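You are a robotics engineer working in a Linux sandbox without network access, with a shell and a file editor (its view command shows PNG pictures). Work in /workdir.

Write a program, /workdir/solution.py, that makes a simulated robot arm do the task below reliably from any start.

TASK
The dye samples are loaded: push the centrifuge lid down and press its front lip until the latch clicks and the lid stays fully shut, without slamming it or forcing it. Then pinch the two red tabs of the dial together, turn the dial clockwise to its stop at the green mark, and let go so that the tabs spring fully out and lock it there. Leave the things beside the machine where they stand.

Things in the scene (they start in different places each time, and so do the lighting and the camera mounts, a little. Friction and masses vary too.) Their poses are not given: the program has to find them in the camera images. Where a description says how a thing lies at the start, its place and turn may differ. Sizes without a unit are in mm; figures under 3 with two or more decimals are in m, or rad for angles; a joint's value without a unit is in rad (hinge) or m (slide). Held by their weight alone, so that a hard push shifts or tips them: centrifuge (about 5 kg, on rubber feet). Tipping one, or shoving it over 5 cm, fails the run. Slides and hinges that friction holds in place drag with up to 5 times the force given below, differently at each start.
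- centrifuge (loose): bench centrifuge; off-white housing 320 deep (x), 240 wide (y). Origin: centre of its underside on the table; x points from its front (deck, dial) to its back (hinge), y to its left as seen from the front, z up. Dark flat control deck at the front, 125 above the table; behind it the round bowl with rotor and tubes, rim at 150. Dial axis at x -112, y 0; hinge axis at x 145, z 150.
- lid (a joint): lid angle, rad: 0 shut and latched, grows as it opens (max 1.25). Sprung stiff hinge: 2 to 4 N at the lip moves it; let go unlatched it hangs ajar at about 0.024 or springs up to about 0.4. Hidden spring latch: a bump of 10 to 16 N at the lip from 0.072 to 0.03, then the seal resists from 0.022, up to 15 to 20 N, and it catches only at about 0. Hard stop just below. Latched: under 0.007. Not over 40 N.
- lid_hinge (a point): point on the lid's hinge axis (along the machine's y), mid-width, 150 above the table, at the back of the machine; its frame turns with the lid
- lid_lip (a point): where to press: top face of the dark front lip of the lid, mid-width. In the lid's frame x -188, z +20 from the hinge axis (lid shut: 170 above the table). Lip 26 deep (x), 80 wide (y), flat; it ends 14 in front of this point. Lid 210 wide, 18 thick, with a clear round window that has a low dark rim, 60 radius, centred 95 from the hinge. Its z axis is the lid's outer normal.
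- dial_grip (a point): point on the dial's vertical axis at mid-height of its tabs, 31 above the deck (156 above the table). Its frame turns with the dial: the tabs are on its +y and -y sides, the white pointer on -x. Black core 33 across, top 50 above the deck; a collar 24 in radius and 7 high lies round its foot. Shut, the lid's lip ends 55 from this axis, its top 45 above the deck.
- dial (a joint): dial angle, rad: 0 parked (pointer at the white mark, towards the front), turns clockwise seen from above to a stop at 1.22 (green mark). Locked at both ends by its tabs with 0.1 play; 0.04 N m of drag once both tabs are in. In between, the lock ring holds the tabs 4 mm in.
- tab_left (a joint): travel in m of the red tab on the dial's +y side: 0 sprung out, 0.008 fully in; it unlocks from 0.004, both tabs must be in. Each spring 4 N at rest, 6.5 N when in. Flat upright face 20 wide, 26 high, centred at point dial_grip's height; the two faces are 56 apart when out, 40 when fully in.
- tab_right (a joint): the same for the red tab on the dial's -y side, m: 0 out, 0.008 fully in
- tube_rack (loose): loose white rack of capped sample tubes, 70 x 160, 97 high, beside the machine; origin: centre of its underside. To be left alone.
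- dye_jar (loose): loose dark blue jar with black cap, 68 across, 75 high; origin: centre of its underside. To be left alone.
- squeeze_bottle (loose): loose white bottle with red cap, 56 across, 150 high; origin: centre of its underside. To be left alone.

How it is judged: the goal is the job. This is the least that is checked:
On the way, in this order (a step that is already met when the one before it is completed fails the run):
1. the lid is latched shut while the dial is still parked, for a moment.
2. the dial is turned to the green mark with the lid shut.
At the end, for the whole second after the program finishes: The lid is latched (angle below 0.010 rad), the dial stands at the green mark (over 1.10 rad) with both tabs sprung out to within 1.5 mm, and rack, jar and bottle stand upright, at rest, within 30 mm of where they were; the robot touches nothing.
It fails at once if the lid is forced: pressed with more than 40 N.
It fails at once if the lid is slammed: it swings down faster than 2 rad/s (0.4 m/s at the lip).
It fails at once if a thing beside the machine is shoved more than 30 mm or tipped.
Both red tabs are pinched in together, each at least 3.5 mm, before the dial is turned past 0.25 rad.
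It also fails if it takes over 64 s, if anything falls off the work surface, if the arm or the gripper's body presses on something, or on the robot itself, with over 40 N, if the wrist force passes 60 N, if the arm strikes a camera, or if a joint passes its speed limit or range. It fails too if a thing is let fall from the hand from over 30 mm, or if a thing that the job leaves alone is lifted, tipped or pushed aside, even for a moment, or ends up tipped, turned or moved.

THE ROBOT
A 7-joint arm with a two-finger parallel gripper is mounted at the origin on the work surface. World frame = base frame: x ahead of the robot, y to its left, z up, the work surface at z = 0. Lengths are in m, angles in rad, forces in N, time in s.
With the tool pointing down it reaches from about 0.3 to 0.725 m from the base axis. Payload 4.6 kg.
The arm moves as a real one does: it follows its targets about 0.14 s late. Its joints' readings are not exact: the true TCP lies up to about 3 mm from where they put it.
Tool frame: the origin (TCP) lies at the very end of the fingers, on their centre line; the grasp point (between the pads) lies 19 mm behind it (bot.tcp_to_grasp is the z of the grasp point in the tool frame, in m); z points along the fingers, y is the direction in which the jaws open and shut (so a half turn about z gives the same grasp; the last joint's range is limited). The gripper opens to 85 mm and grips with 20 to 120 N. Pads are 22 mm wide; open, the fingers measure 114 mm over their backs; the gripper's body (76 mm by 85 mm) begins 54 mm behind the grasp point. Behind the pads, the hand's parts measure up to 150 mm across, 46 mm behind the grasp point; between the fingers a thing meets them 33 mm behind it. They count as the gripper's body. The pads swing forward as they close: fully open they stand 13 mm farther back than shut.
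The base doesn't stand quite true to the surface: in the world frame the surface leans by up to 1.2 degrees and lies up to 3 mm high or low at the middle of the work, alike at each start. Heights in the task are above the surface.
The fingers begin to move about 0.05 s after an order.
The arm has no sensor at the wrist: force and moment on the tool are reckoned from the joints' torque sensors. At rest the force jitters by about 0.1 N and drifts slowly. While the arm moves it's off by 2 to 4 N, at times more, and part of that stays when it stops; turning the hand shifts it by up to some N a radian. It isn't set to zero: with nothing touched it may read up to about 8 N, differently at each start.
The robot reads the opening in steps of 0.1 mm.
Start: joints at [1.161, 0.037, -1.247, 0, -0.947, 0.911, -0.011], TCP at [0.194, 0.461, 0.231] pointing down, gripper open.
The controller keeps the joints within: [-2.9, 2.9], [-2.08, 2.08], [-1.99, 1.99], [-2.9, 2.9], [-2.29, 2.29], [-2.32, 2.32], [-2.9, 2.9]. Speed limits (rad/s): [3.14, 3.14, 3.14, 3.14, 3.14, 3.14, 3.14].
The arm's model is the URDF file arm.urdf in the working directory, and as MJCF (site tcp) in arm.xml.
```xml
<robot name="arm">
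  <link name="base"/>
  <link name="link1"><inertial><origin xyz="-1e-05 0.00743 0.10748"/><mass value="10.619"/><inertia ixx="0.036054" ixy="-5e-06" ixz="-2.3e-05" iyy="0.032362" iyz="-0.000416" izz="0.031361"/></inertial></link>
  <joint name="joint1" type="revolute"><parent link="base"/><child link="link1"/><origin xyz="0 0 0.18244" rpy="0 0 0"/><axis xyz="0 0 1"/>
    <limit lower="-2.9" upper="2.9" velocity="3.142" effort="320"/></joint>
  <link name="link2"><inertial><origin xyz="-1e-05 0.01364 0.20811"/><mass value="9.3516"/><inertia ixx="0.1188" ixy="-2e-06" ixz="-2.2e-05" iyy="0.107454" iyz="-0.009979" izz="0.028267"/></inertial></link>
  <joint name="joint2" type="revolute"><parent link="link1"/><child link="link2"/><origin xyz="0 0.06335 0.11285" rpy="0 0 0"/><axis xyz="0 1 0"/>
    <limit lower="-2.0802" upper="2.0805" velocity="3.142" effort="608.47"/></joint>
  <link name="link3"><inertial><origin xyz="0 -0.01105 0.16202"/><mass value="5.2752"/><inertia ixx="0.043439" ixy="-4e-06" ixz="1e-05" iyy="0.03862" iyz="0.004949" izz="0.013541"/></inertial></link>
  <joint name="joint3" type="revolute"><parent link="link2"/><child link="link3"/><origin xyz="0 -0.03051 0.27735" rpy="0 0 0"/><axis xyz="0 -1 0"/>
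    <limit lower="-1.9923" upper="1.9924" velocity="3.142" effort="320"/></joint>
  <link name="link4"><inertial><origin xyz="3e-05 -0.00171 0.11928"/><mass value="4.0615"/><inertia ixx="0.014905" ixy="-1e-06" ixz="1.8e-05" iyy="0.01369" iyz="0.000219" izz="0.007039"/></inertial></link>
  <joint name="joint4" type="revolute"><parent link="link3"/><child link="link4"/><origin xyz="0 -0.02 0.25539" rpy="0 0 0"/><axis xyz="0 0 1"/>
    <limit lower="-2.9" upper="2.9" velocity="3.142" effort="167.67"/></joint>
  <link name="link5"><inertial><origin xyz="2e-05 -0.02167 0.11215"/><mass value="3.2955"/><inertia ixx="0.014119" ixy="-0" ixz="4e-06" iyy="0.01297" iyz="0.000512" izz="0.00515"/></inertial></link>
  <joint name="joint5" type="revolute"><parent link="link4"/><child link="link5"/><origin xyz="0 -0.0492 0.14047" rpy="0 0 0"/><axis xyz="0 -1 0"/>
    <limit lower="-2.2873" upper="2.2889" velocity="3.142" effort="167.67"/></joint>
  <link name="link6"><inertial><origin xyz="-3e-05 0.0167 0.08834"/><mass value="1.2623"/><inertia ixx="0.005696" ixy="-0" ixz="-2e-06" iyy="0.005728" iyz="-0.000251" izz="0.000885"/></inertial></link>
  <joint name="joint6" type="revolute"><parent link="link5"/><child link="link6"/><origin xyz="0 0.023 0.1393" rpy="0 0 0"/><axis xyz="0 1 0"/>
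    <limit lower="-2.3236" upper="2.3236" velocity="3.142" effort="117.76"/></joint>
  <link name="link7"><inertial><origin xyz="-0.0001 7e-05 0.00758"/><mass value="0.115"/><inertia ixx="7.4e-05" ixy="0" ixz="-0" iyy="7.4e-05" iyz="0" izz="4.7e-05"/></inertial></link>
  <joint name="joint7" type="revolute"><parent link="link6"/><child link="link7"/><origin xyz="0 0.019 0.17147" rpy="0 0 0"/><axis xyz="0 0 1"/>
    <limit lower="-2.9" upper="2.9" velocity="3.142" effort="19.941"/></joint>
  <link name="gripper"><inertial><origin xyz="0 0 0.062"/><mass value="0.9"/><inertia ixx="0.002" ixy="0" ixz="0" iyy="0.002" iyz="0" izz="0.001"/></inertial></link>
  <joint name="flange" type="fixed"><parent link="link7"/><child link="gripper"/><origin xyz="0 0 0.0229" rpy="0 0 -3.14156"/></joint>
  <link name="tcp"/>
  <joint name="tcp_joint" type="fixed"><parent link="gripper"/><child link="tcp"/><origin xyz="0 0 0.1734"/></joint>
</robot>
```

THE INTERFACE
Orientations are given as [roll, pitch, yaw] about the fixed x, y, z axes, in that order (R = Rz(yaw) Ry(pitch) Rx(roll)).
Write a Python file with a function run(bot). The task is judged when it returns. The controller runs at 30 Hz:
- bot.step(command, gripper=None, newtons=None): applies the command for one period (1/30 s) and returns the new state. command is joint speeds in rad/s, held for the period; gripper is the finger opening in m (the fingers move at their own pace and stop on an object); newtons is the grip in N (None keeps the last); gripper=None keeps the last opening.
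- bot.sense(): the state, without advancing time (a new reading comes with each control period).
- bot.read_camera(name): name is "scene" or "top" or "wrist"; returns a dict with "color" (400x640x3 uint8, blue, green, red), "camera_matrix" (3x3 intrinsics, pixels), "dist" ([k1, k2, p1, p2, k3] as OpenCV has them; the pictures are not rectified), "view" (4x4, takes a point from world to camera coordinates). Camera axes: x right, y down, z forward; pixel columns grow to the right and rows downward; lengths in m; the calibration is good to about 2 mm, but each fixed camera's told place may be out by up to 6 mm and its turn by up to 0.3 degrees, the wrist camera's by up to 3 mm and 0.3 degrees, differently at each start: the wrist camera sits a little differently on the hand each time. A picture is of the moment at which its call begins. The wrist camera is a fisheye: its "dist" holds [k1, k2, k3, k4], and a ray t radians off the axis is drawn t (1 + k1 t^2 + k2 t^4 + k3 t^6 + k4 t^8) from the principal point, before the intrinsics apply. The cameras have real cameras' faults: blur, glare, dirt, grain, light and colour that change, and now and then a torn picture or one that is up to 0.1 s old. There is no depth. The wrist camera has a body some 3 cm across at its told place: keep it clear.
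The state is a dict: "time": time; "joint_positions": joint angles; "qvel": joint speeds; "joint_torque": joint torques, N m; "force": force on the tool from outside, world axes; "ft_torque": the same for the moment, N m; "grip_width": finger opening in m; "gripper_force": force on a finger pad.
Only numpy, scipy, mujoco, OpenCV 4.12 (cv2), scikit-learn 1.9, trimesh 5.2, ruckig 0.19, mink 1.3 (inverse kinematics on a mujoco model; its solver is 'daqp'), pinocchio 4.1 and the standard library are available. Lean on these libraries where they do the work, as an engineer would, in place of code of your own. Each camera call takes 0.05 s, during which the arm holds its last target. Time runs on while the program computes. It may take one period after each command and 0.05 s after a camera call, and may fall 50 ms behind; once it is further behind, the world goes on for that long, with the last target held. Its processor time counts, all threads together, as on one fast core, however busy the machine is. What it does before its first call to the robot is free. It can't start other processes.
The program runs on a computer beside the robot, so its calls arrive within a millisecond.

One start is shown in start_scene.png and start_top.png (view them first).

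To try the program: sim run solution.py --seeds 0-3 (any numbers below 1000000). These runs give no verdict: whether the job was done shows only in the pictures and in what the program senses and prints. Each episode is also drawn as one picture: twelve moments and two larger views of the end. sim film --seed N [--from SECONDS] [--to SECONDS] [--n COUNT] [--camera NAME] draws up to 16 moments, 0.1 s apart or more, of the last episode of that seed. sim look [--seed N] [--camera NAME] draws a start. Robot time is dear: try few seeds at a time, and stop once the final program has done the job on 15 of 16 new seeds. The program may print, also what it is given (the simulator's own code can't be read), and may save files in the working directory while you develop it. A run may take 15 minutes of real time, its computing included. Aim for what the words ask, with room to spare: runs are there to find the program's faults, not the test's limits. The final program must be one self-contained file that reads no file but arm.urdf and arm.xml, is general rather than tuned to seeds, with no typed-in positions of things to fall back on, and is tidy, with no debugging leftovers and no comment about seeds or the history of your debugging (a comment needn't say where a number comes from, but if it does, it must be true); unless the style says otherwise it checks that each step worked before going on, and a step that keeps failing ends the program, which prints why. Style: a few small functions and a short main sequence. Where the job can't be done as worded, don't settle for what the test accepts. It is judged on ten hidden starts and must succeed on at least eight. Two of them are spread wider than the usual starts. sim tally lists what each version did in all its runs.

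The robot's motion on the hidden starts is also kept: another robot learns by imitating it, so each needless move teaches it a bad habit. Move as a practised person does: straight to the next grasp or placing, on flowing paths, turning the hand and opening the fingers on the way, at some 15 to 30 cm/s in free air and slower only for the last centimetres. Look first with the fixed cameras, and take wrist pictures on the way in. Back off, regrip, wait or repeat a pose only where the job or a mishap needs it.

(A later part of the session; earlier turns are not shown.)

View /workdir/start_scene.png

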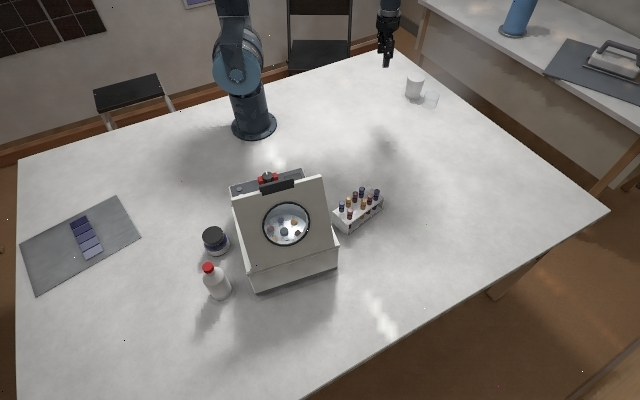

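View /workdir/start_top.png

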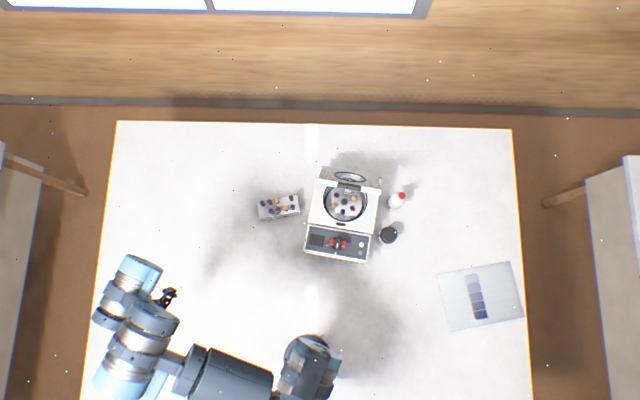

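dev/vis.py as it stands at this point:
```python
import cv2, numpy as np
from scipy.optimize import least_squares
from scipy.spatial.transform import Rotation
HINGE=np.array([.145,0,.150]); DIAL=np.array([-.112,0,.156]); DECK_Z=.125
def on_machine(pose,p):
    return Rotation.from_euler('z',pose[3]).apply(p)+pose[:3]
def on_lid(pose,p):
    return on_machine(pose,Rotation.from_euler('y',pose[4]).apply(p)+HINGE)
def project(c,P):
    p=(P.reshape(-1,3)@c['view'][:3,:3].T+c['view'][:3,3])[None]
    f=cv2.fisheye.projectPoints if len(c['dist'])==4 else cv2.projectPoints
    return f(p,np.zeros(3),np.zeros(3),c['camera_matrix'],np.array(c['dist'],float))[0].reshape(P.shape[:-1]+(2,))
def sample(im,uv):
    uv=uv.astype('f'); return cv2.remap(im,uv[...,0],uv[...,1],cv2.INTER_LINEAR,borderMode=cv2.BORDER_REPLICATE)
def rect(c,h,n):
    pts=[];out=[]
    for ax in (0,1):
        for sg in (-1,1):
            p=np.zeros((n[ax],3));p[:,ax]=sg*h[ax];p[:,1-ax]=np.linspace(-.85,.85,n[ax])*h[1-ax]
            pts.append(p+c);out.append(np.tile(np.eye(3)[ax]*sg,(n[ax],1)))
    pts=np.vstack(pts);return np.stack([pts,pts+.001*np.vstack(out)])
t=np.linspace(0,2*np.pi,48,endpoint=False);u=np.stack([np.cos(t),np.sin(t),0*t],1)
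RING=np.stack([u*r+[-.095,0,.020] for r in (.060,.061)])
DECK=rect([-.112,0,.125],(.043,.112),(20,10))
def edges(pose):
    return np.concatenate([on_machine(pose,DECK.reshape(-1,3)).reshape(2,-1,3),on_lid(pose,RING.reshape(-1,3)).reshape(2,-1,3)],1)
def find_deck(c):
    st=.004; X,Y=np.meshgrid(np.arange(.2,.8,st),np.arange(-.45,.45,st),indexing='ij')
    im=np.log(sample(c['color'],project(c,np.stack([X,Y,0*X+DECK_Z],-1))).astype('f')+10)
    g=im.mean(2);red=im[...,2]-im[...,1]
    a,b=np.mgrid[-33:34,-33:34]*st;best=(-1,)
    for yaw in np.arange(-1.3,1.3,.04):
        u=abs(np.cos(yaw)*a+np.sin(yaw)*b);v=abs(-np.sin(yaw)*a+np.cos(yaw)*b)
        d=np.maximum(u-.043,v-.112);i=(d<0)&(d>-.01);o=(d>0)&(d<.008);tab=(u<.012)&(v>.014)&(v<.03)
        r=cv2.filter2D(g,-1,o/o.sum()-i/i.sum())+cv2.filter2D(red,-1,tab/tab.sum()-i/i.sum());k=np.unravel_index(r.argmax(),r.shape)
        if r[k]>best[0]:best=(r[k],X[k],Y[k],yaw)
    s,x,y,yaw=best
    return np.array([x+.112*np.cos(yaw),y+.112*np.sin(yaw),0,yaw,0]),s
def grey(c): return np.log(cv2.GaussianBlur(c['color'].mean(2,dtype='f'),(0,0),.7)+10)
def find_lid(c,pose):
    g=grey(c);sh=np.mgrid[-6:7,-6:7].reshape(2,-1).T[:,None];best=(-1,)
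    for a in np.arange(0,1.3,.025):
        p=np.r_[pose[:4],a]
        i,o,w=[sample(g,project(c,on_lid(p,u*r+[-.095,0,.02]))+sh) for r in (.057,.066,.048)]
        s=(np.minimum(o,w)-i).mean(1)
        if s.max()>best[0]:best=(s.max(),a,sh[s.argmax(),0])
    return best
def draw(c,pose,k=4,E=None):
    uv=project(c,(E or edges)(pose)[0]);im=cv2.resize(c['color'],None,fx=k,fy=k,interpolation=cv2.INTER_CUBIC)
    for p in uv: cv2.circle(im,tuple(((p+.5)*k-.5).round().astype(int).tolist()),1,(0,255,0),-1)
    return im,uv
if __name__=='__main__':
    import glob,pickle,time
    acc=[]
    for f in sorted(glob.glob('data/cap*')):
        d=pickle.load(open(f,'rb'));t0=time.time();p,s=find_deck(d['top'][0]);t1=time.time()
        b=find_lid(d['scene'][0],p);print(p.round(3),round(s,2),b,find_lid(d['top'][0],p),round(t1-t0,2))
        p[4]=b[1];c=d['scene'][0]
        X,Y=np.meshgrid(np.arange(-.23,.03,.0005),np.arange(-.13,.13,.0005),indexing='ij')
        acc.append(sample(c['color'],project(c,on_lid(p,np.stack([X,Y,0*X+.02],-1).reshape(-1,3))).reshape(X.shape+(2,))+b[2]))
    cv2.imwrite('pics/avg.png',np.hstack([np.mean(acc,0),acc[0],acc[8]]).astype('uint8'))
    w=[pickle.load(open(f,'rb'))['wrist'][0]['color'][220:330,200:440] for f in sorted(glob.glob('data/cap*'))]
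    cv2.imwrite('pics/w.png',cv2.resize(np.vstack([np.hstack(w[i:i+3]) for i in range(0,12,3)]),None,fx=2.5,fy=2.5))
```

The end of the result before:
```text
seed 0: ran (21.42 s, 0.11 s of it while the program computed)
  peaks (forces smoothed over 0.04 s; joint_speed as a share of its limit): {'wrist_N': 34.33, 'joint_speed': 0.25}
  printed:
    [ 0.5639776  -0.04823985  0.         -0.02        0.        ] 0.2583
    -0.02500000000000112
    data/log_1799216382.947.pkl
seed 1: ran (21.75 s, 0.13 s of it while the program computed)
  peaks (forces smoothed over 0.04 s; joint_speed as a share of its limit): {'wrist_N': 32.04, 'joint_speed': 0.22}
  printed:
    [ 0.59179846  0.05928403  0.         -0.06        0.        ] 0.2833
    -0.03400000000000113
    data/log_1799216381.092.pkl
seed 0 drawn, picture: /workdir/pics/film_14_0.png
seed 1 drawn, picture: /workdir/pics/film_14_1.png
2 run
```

```bash
cd /workdir; cat > dev/show.py <<'E'
import sys,pickle,cv2,numpy as np,mujoco
np.set_printoptions(precision=2,suppress=True,linewidth=200)
m=mujoco.MjModel.from_xml_path('arm.xml');d=mujoco.MjData(m)
def fk(q):
    d.qpos[:]=q;mujoco.mj_kinematics(m,d);return d.site_xpos[0].copy(),d.site_xmat[0].reshape(3,3).copy()
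if __name__=='__main__':
  S,P=pickle.load(open(sys.argv[1],'rb'));t0,t1,k=float(sys.argv[2]),float(sys.argv[3]),int(sys.argv[4])
  q=P[0]['state']['joint_positions'].copy()
  for i,s in enumerate(S):
    q=q+s['cmd']/30
    if t0<=s['time']<=t1 and i%k==0:
        p,R=fk(s['joint_positions']);print(f"{s['time']:.2f}",p*1e3,(fk(q)[0]-p)*1e3,f"yaw {np.arctan2(R[0,1],-R[1,1]):.3f}",s['force'],f"{s['ft_torque'][2]:.3f} {s['joint_torque'][6]:.3f} w {s['grip_width']*1e3:.1f} {s['gripper_force']:.1f}")
  W=[cv2.putText(p['color'].copy(),f"{p['state']['time']:.1f}",(5,30),0,1,(0,255,255),2) for p in P if p['name']=='wrist'];W+=[W[0]*0]*(-len(W)%3)
  cv2.imwrite('pics/w.png',np.vstack([np.hstack(W[i:i+3]) for i in range(0,len(W),3)]))
E
python dev/show.py data/log_1799216382.947.pkl 0 11 6;python dev/show.py data/log_1799216382.947.pkl 11 19 2
```

View /workdir/pics/w.png

View /workdir/pics/film_14_0.png

```text
0.29 [194.14 460.75 231.26] [ 0.33 -0.46  0.15] yaw 1.172 [ 1.57  0.97 -2.14] -0.081 -0.102 w 85.4 0.0
0.49 [198.92 457.61 235.23] [ 11.57 -13.59   8.2 ] yaw 1.162 [ 0.26  2.18 -3.66] -0.071 -0.332 w 61.4 0.0
0.69 [221.98 433.39 252.1 ] [ 23.06 -24.44  17.21] yaw 1.107 [-0.01  2.67 -3.46] -0.096 -0.369 w 30.9 0.0
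0.89 [261.17 393.67 280.85] [ 29.77 -31.3   22.87] yaw 1.015 [ 1.5   2.19 -3.76] -0.130 -0.404 w 0.7 0.0
1.09 [308.99 345.27 316.72] [ 32.03 -33.73  24.52] yaw 0.902 [ 2.12  0.95 -2.72] -0.119 -0.399 w 0.0 0.0
1.29 [357.78 294.49 354.11] [ 30.33 -30.75  22.42] yaw 0.785 [ 2.23  0.03 -1.23] -0.113 -0.321 w 0.0 0.0
1.49 [401.64 249.68 387.21] [ 23.4  -23.43  17.01] yaw 0.680 [ 4.27  0.29 -2.59] -0.217 -0.346 w 0.0 0.0
1.69 [432.97 217.5  410.77] [ 11.69 -11.16   8.14] yaw 0.605 [ 4.05  0.42 -2.63] -0.207 -0.360 w 0.0 0.0
1.89 [445.15 205.33 419.63] [ 0.96 -0.46  0.37] yaw 0.577 [ 5.36  0.48 -2.91] -0.279 -0.430 w 0.0 0.0
2.09 [445.83 204.95 420.16] [ 0.28 -0.08 -0.16] yaw 0.576 [ 5.2   0.83 -3.52] -0.291 -0.487 w 0.0 0.0
2.34 [446.25 205.03 420.5 ] [ 0.23 -0.54 -0.55] yaw 0.576 [ 4.96  1.02 -3.63] -0.271 -0.469 w 0.0 0.0
2.54 [450.15 200.24 419.73] [ 12.35 -12.01  -1.72] yaw 0.566 [ 4.05  1.14 -2.86] -0.251 -0.439 w 0.0 0.0
2.74 [473.45 177.07 417.16] [ 23.6  -23.91  -3.32] yaw 0.511 [ 3.48  0.31 -2.48] -0.215 -0.393 w 0.0 0.0
2.94 [512.12 137.83 411.89] [ 30.82 -31.25  -3.61] yaw 0.419 [ 5.91  0.37 -0.9 ] -0.348 -0.436 w 0.0 0.0
3.14 [559.76  89.49 405.76] [ 33.26 -33.74  -3.54] yaw 0.307 [ 4.6  -3.12 -1.78] -0.369 0.074 w 0.0 0.0
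3.34 [609.21  39.31 399.69] [ 30.9  -31.36  -3.16] yaw 0.190 [ 4.77 -1.91 -1.15] -0.338 0.043 w 0.0 0.0
3.54 [653.24  -5.16 394.24] [ 23.81 -24.38  -2.18] yaw 0.087 [ 5.15 -1.7  -1.25] -0.335 0.001 w 0.0 0.0
3.74 [685.03 -37.56 390.38] [ 11.63 -11.89  -0.7 ] yaw 0.012 [ 5.41 -2.63 -1.72] -0.389 -0.062 w 0.0 0.0
3.94 [697.22 -50.09 389.43] [ 0.88 -0.83  0.08] yaw -0.017 [ 5.14 -3.36 -0.61] -0.456 -0.080 w 0.0 0.0
4.14 [698.05 -50.57 389.89] [ 0.06 -0.35 -0.38] yaw -0.019 [ 4.87 -2.83 -0.3 ] -0.421 -0.025 w 0.0 0.0
4.39 [698.15 -50.72 389.78] [-0.04 -0.2  -0.61] yaw -0.020 [ 5.02 -2.8  -0.59] -0.422 -0.011 w 0.0 0.0
4.59 [698.84 -50.98 386.66] [ -0.73   0.06 -10.11] yaw -0.020 [ 5.35 -3.21  0.49] -0.457 -0.192 w 0.0 0.0
4.79 [698.35 -50.94 369.49] [ -0.24   0.02 -13.74] yaw -0.021 [ 4.98 -3.39 -0.38] -0.467 -0.476 w 0.0 0.0
4.99 [698.2  -50.91 349.66] [-0.09 -0.02 -8.88] yaw -0.020 [ 5.23 -3.39 -0.96] -0.469 -0.496 w 0.0 0.0
5.19 [698.1  -50.91 340.23] [ 0.01 -0.01 -0.72] yaw -0.020 [ 4.95 -4.32  0.2 ] -0.529 -0.516 w 0.0 0.0
5.39 [698.18 -50.95 339.82] [-0.07  0.03 -0.31] yaw -0.020 [ 5.11 -4.05  0.39] -0.518 -0.539 w 0.0 0.0
5.64 [697.93 -50.94 339.59] [ 0.18  0.02 -0.09] yaw -0.020 [ 5.13 -4.2   0.15] -0.528 -0.488 w 0.0 0.0
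5.84 [693.36 -50.84 339.13] [-8.5   0.18 -1.82] yaw -0.020 [ 6.32 -3.34 -0.42] -0.507 -0.531 w 0.0 0.0
6.04 [680.44 -50.61 336.63] [-8.65  0.22 -2.47] yaw -0.020 [ 6.36 -3.24 -0.75] -0.498 -0.571 w 0.0 0.0
6.24 [667.41 -50.34 333.08] [-8.45  0.2  -3.01] yaw -0.020 [ 7.   -3.67 -1.71] -0.561 -0.544 w 0.0 0.0
6.44 [654.65 -50.1  328.57] [-8.21  0.21 -3.51] yaw -0.020 [ 7.12 -3.13 -0.75] -0.517 -0.608 w 0.0 0.0
6.69 [642.15 -49.82 323.19] [-7.91  0.17 -3.94] yaw -0.020 [ 6.9  -2.32 -0.81] -0.441 -0.555 w 0.0 0.0
6.89 [630.05 -49.6  317.33] [-7.96  0.2  -4.27] yaw -0.020 [ 5.92 -2.07 -0.78] -0.374 -0.524 w 0.0 0.0
7.09 [618.46 -49.33 311.03] [-8.1   0.17 -5.06] yaw -0.020 [ 8.65 -2.56 -1.43] -0.388 -0.553 w 0.0 1.1
7.29 [606.67 -49.1  303.49] [-7.55  0.16 -5.48] yaw -0.020 [10.16 -3.07 -1.88] -0.475 -0.531 w 0.0 1.1
7.54 [595.29 -48.89 295.  ] [-6.87  0.16 -5.77] yaw -0.020 [11.33 -2.99 -1.4 ] -0.503 -0.606 w 0.0 1.2
7.74 [585.   -48.7  286.13] [-6.66  0.18 -6.48] yaw -0.020 [11.16 -2.09 -1.78] -0.452 -0.614 w 0.0 1.2
7.94 [575.16 -48.53 276.3 ] [-6.24  0.19 -6.98] yaw -0.020 [10.85 -3.25 -1.33] -0.463 -0.584 w 0.0 1.2
8.14 [566.01 -48.34 265.72] [-5.78  0.17 -7.42] yaw -0.020 [10.5  -2.72 -0.13] -0.418 -0.605 w 0.0 1.2
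8.39 [557.06 -48.16 253.74] [-4.75  0.16 -7.12] yaw -0.020 [ 8.9  -4.12  1.05] -0.389 -0.546 w 0.0 1.3
8.59 [549.92 -48.08 242.54] [-4.7   0.22 -8.17] yaw -0.020 [ 9.7  -3.49 -0.26] -0.397 -0.580 w 0.0 1.3
8.79 [543.12 -48.1  230.1 ] [-4.12  0.36 -8.53] yaw -0.020 [ 9.91 -3.31  0.  ] -0.389 -0.586 w -0.0 1.3
8.99 [537.32 -48.1  217.66] [-3.64  0.47 -9.34] yaw -0.021 [ 8.93 -4.13  1.15] -0.366 -0.534 w -0.0 1.4
9.24 [531.6  -47.86 202.26] [-1.64  0.3  -5.3 ] yaw -0.020 [ 8.24 -5.2   1.49] -0.337 -0.397 w 0.0 1.4
9.44 [530.08 -47.72 197.33] [-0.12  0.16 -0.37] yaw -0.020 [ 8.54 -5.33  1.07] -0.352 -0.257 w 0.0 1.4
9.64 [530.09 -47.69 197.24] [-0.13  0.13 -0.28] yaw -0.020 [ 8.25 -5.92  1.19] -0.356 -0.171 w 0.0 1.4
9.89 [530.02 -47.65 197.02] [-0.29  0.09 -0.82] yaw -0.020 [ 8.07 -6.52  1.52] -0.361 -0.086 w 0.0 1.4
10.09 [529.73 -47.61 195.95] [-0.32  0.07 -0.9 ] yaw -0.020 [ 8.01 -6.04  1.59] -0.350 -0.056 w 0.0 1.4
10.29 [529.37 -47.57 194.77] [-0.29  0.03 -0.88] yaw -0.020 [ 8.63 -6.41  1.38] -0.366 -0.133 w 0.0 1.4
10.49 [529.03 -47.54 193.6 ] [-0.27  0.   -0.87] yaw -0.020 [ 8.72 -5.67  1.35] -0.353 -0.122 w 0.0 1.4
10.69 [528.7  -47.5  192.46] [-0.25 -0.02 -0.88] yaw -0.020 [ 9.09 -5.42  1.52] -0.370 -0.160 w 0.0 1.4
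10.89 [528.35 -47.49 191.29] [-0.2  -0.03 -0.87] yaw -0.020 [ 8.86 -5.02  2.06] -0.346 -0.071 w 0.0 1.4
11.03 [528.1  -47.49 190.5 ] [-0.15 -0.03 -0.86] yaw -0.020 [ 9.12 -4.77  1.39] -0.359 -0.109 w 0.0 1.4
11.09 [528.   -47.48 190.13] [-0.14 -0.04 -0.87] yaw -0.020 [ 8.9  -4.72  1.29] -0.341 -0.085 w 0.0 1.4
11.16 [527.86 -47.47 189.71] [-0.1  -0.05 -0.85] yaw -0.020 [ 8.75 -4.74  1.  ] -0.340 -0.053 w 0.0 1.4
11.22 [527.81 -47.47 189.37] [-0.15 -0.04 -0.89] yaw -0.020 [ 8.52 -4.83  0.95] -0.334 -0.071 w 0.0 1.4
11.29 [527.73 -47.49 188.97] [-0.17 -0.02 -0.88] yaw -0.020 [ 7.92 -4.88  0.78] -0.319 -0.071 w 0.0 1.4
11.36 [527.67 -47.49 188.57] [-0.2  -0.02 -0.87] yaw -0.020 [ 7.69 -4.66  0.68] -0.307 -0.100 w 0.0 1.4
11.43 [527.58 -47.5  188.2 ] [-0.21 -0.01 -0.88] yaw -0.020 [ 7.85 -4.67  0.66] -0.320 -0.085 w 0.0 1.4
11.49 [527.5  -47.5  187.81] [-0.22 -0.   -0.88] yaw -0.020 [ 7.65 -4.55  0.57] -0.302 -0.062 w 0.0 1.4
11.56 [527.43 -47.5  187.43] [-0.24 -0.   -0.89] yaw -0.020 [ 7.73 -4.38  0.82] -0.316 -0.112 w 0.0 1.4
11.62 [527.35 -47.52 187.05] [-0.26  0.02 -0.91] yaw -0.020 [ 7.64 -4.28  0.92] -0.307 -0.080 w 0.0 1.4
11.69 [527.28 -47.53 186.66] [-0.27  0.03 -0.9 ] yaw -0.020 [ 7.76 -4.4   0.9 ] -0.317 -0.068 w 0.0 1.4
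11.76 [527.19 -47.55 186.26] [-0.28  0.05 -0.9 ] yaw -0.020 [ 7.9  -4.55  0.93] -0.324 -0.084 w 0.0 1.4
11.82 [527.11 -47.52 185.88] [-0.28  0.02 -0.91] yaw -0.020 [ 8.3  -4.37  0.73] -0.330 -0.095 w 0.0 1.4
11.89 [527.04 -47.54 185.49] [-0.3   0.04 -0.9 ] yaw -0.020 [ 8.66 -4.53  0.5 ] -0.351 -0.137 w 0.0 1.4
11.96 [526.94 -47.54 185.1 ] [-0.29  0.05 -0.9 ] yaw -0.020 [ 8.92 -4.37  0.42] -0.357 -0.126 w 0.0 1.4
12.03 [526.87 -47.52 184.72] [-0.31  0.03 -0.92] yaw -0.020 [ 8.74 -4.83  0.24] -0.359 -0.087 w 0.0 1.4
12.09 [526.8  -47.54 184.34] [-0.33  0.05 -0.93] yaw -0.020 [ 8.98 -4.59  0.43] -0.356 -0.108 w 0.0 1.4
12.16 [526.73 -47.54 183.95] [-0.34  0.05 -0.93] yaw -0.020 [ 9.06 -4.56  0.32] -0.358 -0.117 w 0.0 1.4
12.22 [526.65 -47.53 183.55] [-0.35  0.05 -0.92] yaw -0.020 [ 9.04 -4.47  0.2 ] -0.352 -0.079 w 0.0 1.4
12.29 [526.55 -47.53 183.16] [-0.34  0.05 -0.92] yaw -0.020 [ 8.82 -4.35  0.3 ] -0.329 -0.097 w 0.0 1.4
12.36 [526.49 -47.55 182.79] [-0.36  0.07 -0.94] yaw -0.020 [ 8.86 -4.25  0.54] -0.318 -0.075 w 0.0 1.4
12.43 [526.39 -47.54 182.38] [-0.33  0.06 -0.93] yaw -0.020 [ 8.7  -4.27  0.34] -0.322 -0.118 w 0.0 1.4
12.49 [526.37 -47.53 182.06] [-0.4   0.05 -1.  ] yaw -0.020 [ 9.01 -4.32  3.12] -0.336 -0.089 w 0.0 2.7
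12.56 [526.36 -47.54 181.85] [-0.47  0.06 -1.18] yaw -0.020 [ 8.52 -4.14  5.69] -0.334 -0.072 w 0.0 4.0
12.62 [526.35 -47.55 181.67] [-0.55  0.07 -1.39] yaw -0.020 [ 8.07 -4.03  7.93] -0.342 -0.072 w 0.0 5.1
12.69 [526.3  -47.56 181.39] [-0.58  0.08 -1.51] yaw -0.020 [ 7.97 -4.    8.26] -0.332 -0.050 w 0.0 5.3
12.76 [526.24 -47.56 181.02] [-0.6   0.09 -1.53] yaw -0.020 [ 8.12 -3.82  8.68] -0.341 -0.132 w 0.0 5.4
12.82 [526.19 -47.56 180.66] [-0.62  0.09 -1.56] yaw -0.020 [ 8.48 -3.81  8.82] -0.355 -0.123 w 0.0 5.5
12.89 [526.12 -47.56 180.28] [-0.63  0.09 -1.58] yaw -0.020 [ 8.35 -4.06  9.13] -0.352 -0.122 w 0.0 5.6
12.96 [526.06 -47.57 179.91] [-0.64  0.1  -1.6 ] yaw -0.020 [ 8.46 -4.35  9.5 ] -0.361 -0.132 w 0.0 5.7
13.03 [526.01 -47.58 179.55] [-0.67  0.11 -1.64] yaw -0.020 [ 8.47 -4.49  9.69] -0.363 -0.084 w 0.0 5.8
13.09 [525.93 -47.56 179.16] [-0.67  0.09 -1.63] yaw -0.020 [ 8.64 -4.25 10.04] -0.364 -0.136 w 0.0 6.0
13.16 [525.88 -47.58 178.79] [-0.69  0.12 -1.66] yaw -0.020 [ 8.65 -4.3  10.26] -0.365 -0.118 w 0.0 6.1
13.22 [525.82 -47.57 178.42] [-0.7   0.11 -1.69] yaw -0.020 [ 8.53 -4.6  10.5 ] -0.366 -0.148 w 0.0 6.2
13.29 [525.78 -47.59 178.06] [-0.73  0.13 -1.72] yaw -0.020 [ 8.3  -4.91 10.57] -0.362 -0.109 w 0.0 6.3
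13.36 [525.71 -47.59 177.69] [-0.74  0.13 -1.74] yaw -0.020 [ 7.91 -4.84 11.01] -0.337 -0.091 w 0.0 6.4
13.43 [525.64 -47.57 177.29] [-0.74  0.11 -1.74] yaw -0.020 [ 7.62 -4.57 11.18] -0.316 -0.057 w 0.0 6.5
13.49 [525.6  -47.62 176.93] [-0.76  0.17 -1.77] yaw -0.020 [ 7.28 -4.51 11.5 ] -0.301 -0.043 w 0.0 6.6
13.56 [525.54 -47.61 176.53] [-0.77  0.16 -1.78] yaw -0.020 [ 7.41 -4.52 11.35] -0.302 -0.082 w 0.0 6.6
13.62 [525.46 -47.62 176.13] [-0.77  0.17 -1.76] yaw -0.020 [ 7.86 -5.   10.67] -0.322 -0.090 w 0.0 6.3
13.69 [525.4  -47.62 175.7 ] [-0.78  0.17 -1.73] yaw -0.020 [ 8.33 -5.01  9.06] -0.326 -0.078 w 0.0 5.4
13.76 [525.29 -47.6  175.17] [-0.74  0.15 -1.6 ] yaw -0.020 [ 9.2  -5.13  6.14] -0.343 -0.127 w 0.0 4.2
13.82 [525.19 -47.61 174.63] [-0.7   0.16 -1.45] yaw -0.020 [ 9.45 -5.12  5.12] -0.334 -0.103 w 0.0 3.6
13.89 [525.14 -47.61 174.15] [-0.72  0.16 -1.37] yaw -0.020 [ 9.58 -4.69  5.17] -0.314 -0.057 w 0.0 3.5
13.96 [525.09 -47.62 173.78] [-0.73  0.17 -1.4 ] yaw -0.020 [ 8.79 -4.84  6.65] -0.297 -0.047 w 0.0 4.2
14.03 [525.04 -47.63 173.43] [-0.74  0.18 -1.44] yaw -0.020 [ 8.92 -4.69  7.06] -0.311 -0.083 w 0.0 4.4
14.09 [525.02 -47.63 173.11] [-0.79  0.19 -1.53] yaw -0.020 [ 8.56 -4.67  7.98] -0.299 -0.036 w 0.0 4.9
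14.16 [524.99 -47.64 172.78] [-0.82  0.2  -1.59] yaw -0.020 [ 8.49 -4.61  8.69] -0.301 -0.072 w 0.0 5.2
14.22 [524.96 -47.64 172.45] [-0.85  0.2  -1.66] yaw -0.020 [ 8.29 -4.57  9.85] -0.293 -0.086 w 0.0 5.7
14.29 [524.9  -47.63 172.09] [-0.86  0.19 -1.69] yaw -0.020 [ 8.16 -4.63  9.7 ] -0.297 -0.087 w 0.0 5.7
14.36 [524.85 -47.65 171.72] [-0.86  0.21 -1.72] yaw -0.020 [ 8.12 -4.79 10.38] -0.300 -0.069 w 0.0 6.0
14.43 [524.81 -47.68 171.38] [-0.89  0.25 -1.77] yaw -0.020 [ 8.08 -5.1  10.94] -0.302 -0.080 w 0.0 6.3
14.49 [524.79 -47.67 171.02] [-0.92  0.24 -1.8 ] yaw -0.020 [ 8.08 -5.13 11.45] -0.310 -0.056 w 0.0 6.5
14.56 [524.75 -47.68 170.66] [-0.94  0.24 -1.83] yaw -0.020 [ 7.61 -5.36 12.16] -0.296 -0.072 w 0.0 6.9
14.62 [524.69 -47.68 170.25] [-0.93  0.25 -1.81] yaw -0.020 [ 7.69 -5.54 12.19] -0.310 -0.070 w 0.0 7.0
14.69 [524.63 -47.68 169.81] [-0.93  0.24 -1.78] yaw -0.020 [ 7.24 -5.32 13.63] -0.312 -0.076 w 0.0 7.9
14.76 [524.62 -47.69 169.52] [-0.98  0.26 -1.87] yaw -0.020 [ 6.49 -5.2  17.97] -0.311 -0.094 w 0.0 10.1
14.82 [524.58 -47.7  169.19] [-1.    0.27 -1.94] yaw -0.020 [ 6.2  -5.23 19.58] -0.305 -0.076 w 0.0 10.8
14.89 [524.56 -47.71 168.82] [-1.02  0.28 -1.96] yaw -0.020 [ 6.02 -5.4  21.18] -0.324 -0.065 w 0.0 11.5
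14.96 [524.52 -47.71 168.49] [-1.04  0.28 -2.03] yaw -0.020 [ 5.61 -5.22 22.29] -0.320 -0.111 w 0.0 12.2
15.03 [524.48 -47.69 168.2 ] [-1.05  0.26 -2.12] yaw -0.020 [ 5.22 -5.27 23.56] -0.317 -0.123 w 0.0 12.8
15.09 [524.45 -47.72 167.88] [-1.07  0.29 -2.2 ] yaw -0.020 [ 4.75 -5.38 25.06] -0.307 -0.097 w 0.0 13.4
15.16 [524.44 -47.71 167.6 ] [-1.12  0.28 -2.31] yaw -0.020 [ 4.01 -5.57 27.14] -0.305 -0.134 w 0.0 14.5
15.22 [524.43 -47.71 167.36] [-1.13  0.28 -2.28] yaw -0.020 [ 3.41 -5.5  29.93] -0.302 -0.099 w 0.0 15.8
15.29 [524.42 -47.71 167.2 ] [-1.12  0.29 -2.11] yaw -0.020 [ 3.02 -5.48 31.68] -0.313 -0.131 w 0.0 16.7
15.36 [524.4  -47.71 167.13] [-1.1   0.28 -2.04] yaw -0.020 [ 2.79 -5.57 32.19] -0.311 -0.150 w 0.0 17.0
15.43 [524.41 -47.73 167.12] [-1.11  0.3  -2.03] yaw -0.020 [ 2.71 -5.57 32.36] -0.312 -0.111 w 0.0 17.0
15.49 [524.4  -47.71 167.11] [-1.11  0.29 -2.02] yaw -0.020 [ 2.61 -5.57 32.3 ] -0.304 -0.111 w 0.0 17.1
15.56 [524.41 -47.71 167.11] [-1.12  0.28 -2.02] yaw -0.020 [ 2.57 -5.65 32.38] -0.306 -0.118 w 0.0 17.1
15.62 [524.42 -47.74 167.13] [-1.12  0.31 -2.04] yaw -0.020 [ 2.69 -5.51 32.32] -0.306 -0.108 w 0.0 17.1
15.69 [524.42 -47.71 167.13] [-1.12  0.29 -2.04] yaw -0.020 [ 2.63 -5.59 32.31] -0.308 -0.120 w 0.0 17.1
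15.81 [524.43 -47.72 167.12] [-1.08  0.29 -1.64] yaw -0.020 [ 2.71 -5.66 32.33] -0.312 -0.149 w 0.0 17.1
15.88 [524.41 -47.72 167.1 ] [-1.01  0.29 -1.23] yaw -0.020 [ 2.7  -5.58 32.4 ] -0.311 -0.136 w 0.0 17.1
15.94 [524.4  -47.72 167.1 ] [-0.95  0.29 -0.83] yaw -0.020 [ 2.71 -5.51 32.32] -0.309 -0.092 w 0.0 17.1
16.01 [524.42 -47.73 167.17] [-0.92  0.3  -0.51] yaw -0.020 [ 1.96 -5.41 29.14] -0.308 -0.139 w 0.0 15.5
16.07 [524.45 -47.72 167.42] [-0.89  0.29 -0.36] yaw -0.020 [ 3.04 -5.38 26.22] -0.312 -0.102 w 0.0 14.1
16.14 [524.45 -47.71 167.7 ] [-0.84  0.28 -0.25] yaw -0.020 [ 3.57 -5.24 22.85] -0.301 -0.129 w 0.0 12.4
16.21 [524.48 -47.71 168.02] [-0.81  0.28 -0.18] yaw -0.020 [ 3.91 -5.17 21.11] -0.305 -0.103 w 0.0 11.7
16.27 [524.53 -47.72 168.34] [-0.8   0.28 -0.11] yaw -0.020 [ 4.19 -4.92 20.09] -0.303 -0.036 w 0.0 11.0
16.34 [524.55 -47.74 168.61] [-0.77  0.31  0.01] yaw -0.020 [ 4.01 -4.92 18.94] -0.292 -0.079 w 0.0 10.4
16.41 [524.56 -47.73 168.91] [-0.72  0.29  0.11] yaw -0.020 [ 4.17 -4.7  17.45] -0.291 -0.072 w 0.0 9.8
16.48 [524.6  -47.72 169.23] [-0.7   0.29  0.18] yaw -0.020 [ 4.7  -4.37 16.19] -0.305 -0.100 w 0.0 9.3
16.54 [524.63 -47.73 169.53] [-0.67  0.29  0.28] yaw -0.020 [ 4.94 -4.28 14.85] -0.310 -0.070 w 0.0 8.7
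16.61 [524.66 -47.7  169.77] [-0.64  0.26  0.43] yaw -0.020 [ 5.55 -4.57 10.64] -0.308 -0.087 w 0.0 6.6
16.68 [524.65 -47.72 169.89] [-0.58  0.28  0.7 ] yaw -0.020 [ 6.24 -4.64  7.35] -0.308 -0.095 w 0.0 5.0
16.74 [524.65 -47.7  170.  ] [-0.51  0.26  0.99] yaw -0.020 [ 6.72 -4.5   4.13] -0.297 -0.088 w 0.0 3.4
16.81 [524.64 -47.71 170.06] [-0.44  0.26  1.33] yaw -0.020 [ 7.05 -4.28  1.98] -0.297 -0.059 w 0.0 2.4
16.88 [524.65 -47.71 170.14] [-0.38  0.26  1.64] yaw -0.020 [ 7.64 -4.21 -0.13] -0.303 -0.115 w 0.0 1.3
16.94 [524.25 -47.66 170.27] [0.07 0.21 1.91] yaw -0.020 [ 5.84 -3.86 -3.05] -0.328 -0.127 w 0.0 0.0
17.01 [523.86 -47.61 170.63] [0.53 0.17 1.95] yaw -0.020 [ 5.7  -4.21 -2.98] -0.323 -0.152 w 0.0 0.0
17.07 [524.04 -47.64 171.31] [0.42 0.19 1.67] yaw -0.020 [ 5.92 -3.43 -2.44] -0.324 -0.178 w 0.0 0.0
17.14 [524.29 -47.68 172.02] [0.17 0.23 0.95] yaw -0.020 [ 5.75 -3.53 -2.44] -0.312 -0.192 w 0.0 0.0
17.21 [524.42 -47.67 172.52] [0.03 0.22 0.46] yaw -0.020 [ 5.65 -3.51 -2.8 ] -0.304 -0.206 w 0.0 0.0
17.27 [524.48 -47.7  172.77] [-0.02  0.25  0.21] yaw -0.020 [ 5.73 -3.8  -2.9 ] -0.320 -0.158 w 0.0 0.0
17.34 [524.51 -47.59 172.87] [-0.06  0.14  0.11] yaw -0.020 [ 5.67 -3.87 -2.97] -0.311 -0.207 w 0.0 0.0
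17.41 [524.54 -47.52 172.96] [-0.09  0.07  0.01] yaw -0.020 [ 5.76 -4.06 -3.04] -0.323 -0.274 w 0.0 0.0
17.48 [524.56 -47.48 172.99] [-0.1   0.03 -0.01] yaw -0.020 [ 5.54 -4.16 -3.06] -0.319 -0.231 w 0.0 0.0
17.54 [524.58 -47.47 173.05] [-0.12  0.02 -0.07] yaw -0.020 [ 5.55 -4.35 -3.08] -0.317 -0.275 w 0.0 0.0
17.66 [524.59 -47.43 173.07] [-0.13 -0.02  0.13] yaw -0.020 [ 5.39 -4.35 -3.35] -0.312 -0.310 w 0.0 0.0
17.73 [524.59 -47.45 173.16] [-0.13 -0.    1.67] yaw -0.020 [ 5.35 -4.16 -3.52] -0.315 -0.297 w 5.9 0.0
17.79 [524.53 -47.39 173.78] [-0.08 -0.06  3.92] yaw -0.020 [ 5.25 -3.91 -3.4 ] -0.297 -0.345 w 15.8 0.0
17.86 [524.49 -47.38 175.49] [-0.03 -0.07  5.89] yaw -0.020 [ 5.32 -3.46 -3.82] -0.293 -0.330 w 25.8 0.0
17.93 [524.51 -47.39 178.35] [-0.06 -0.06  7.13] yaw -0.020 [ 5.98 -3.76 -3.66] -0.332 -0.403 w 35.8 0.0
17.99 [524.57 -47.41 181.98] [-0.11 -0.04  7.6 ] yaw -0.020 [ 6.28 -3.62 -2.52] -0.346 -0.407 w 45.7 0.0
18.06 [524.62 -47.41 185.96] [-0.16 -0.04  7.3 ] yaw -0.020 [ 6.97 -3.23 -2.27] -0.376 -0.466 w 55.6 0.0
18.12 [524.67 -47.4  189.92] [-0.21 -0.05  6.21] yaw -0.020 [ 7.05 -3.04 -2.63] -0.370 -0.493 w 65.3 0.0
18.19 [524.71 -47.42 193.43] [-0.26 -0.03  4.32] yaw -0.020 [ 6.34 -3.55 -3.14] -0.348 -0.505 w 74.1 0.0
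18.26 [524.74 -47.4  196.06] [-0.28 -0.05  1.91] yaw -0.020 [ 5.84 -3.86 -3.11] -0.328 -0.450 w 75.0 0.0
18.32 [524.74 -47.41 197.51] [-0.28 -0.04  0.47] yaw -0.020 [ 6.49 -4.52 -3.36] -0.362 -0.487 w 75.0 0.0
18.39 [524.69 -47.41 198.  ] [-0.23 -0.04 -0.02] yaw -0.020 [ 6.43 -4.6  -3.44] -0.360 -0.461 w 75.0 0.0
18.46 [524.61 -47.4  198.13] [-0.16 -0.05 -0.16] yaw -0.020 [ 6.46 -4.61 -3.36] -0.368 -0.551 w 75.0 0.0
18.52 [524.57 -47.39 198.14] [-0.12 -0.06 -0.17] yaw -0.020 [ 6.51 -4.63 -3.21] -0.364 -0.534 w 75.0 0.0
18.59 [524.56 -47.4  198.17] [-0.11 -0.05 -0.19] yaw -0.020 [ 6.51 -4.59 -3.21] -0.370 -0.563 w 75.0 0.0
18.66 [524.57 -47.4  198.18] [-0.11 -0.05 -0.21] yaw -0.020 [ 6.53 -4.56 -3.45] -0.366 -0.554 w 75.0 0.0
18.73 [524.56 -47.4  198.18] [-0.1  -0.05 -0.21] yaw -0.020 [ 6.4  -4.54 -3.36] -0.363 -0.587 w 75.0 0.0
18.84 [524.59 -47.4  198.23] [-1.56 -0.02 -0.39] yaw -0.020 [ 6.42 -4.59 -3.47] -0.363 -0.601 w 75.0 0.0
18.91 [524.24 -47.39 198.4 ] [-5.15  0.05 -0.94] yaw -0.020 [ 7.63 -4.93 -3.27] -0.395 -0.580 w 75.0 0.0
18.98 [522.19 -47.37 198.34] [-9.05  0.15 -1.45] yaw -0.020 [ 7.29 -5.   -3.05] -0.391 -0.639 w 75.0 0.0
```

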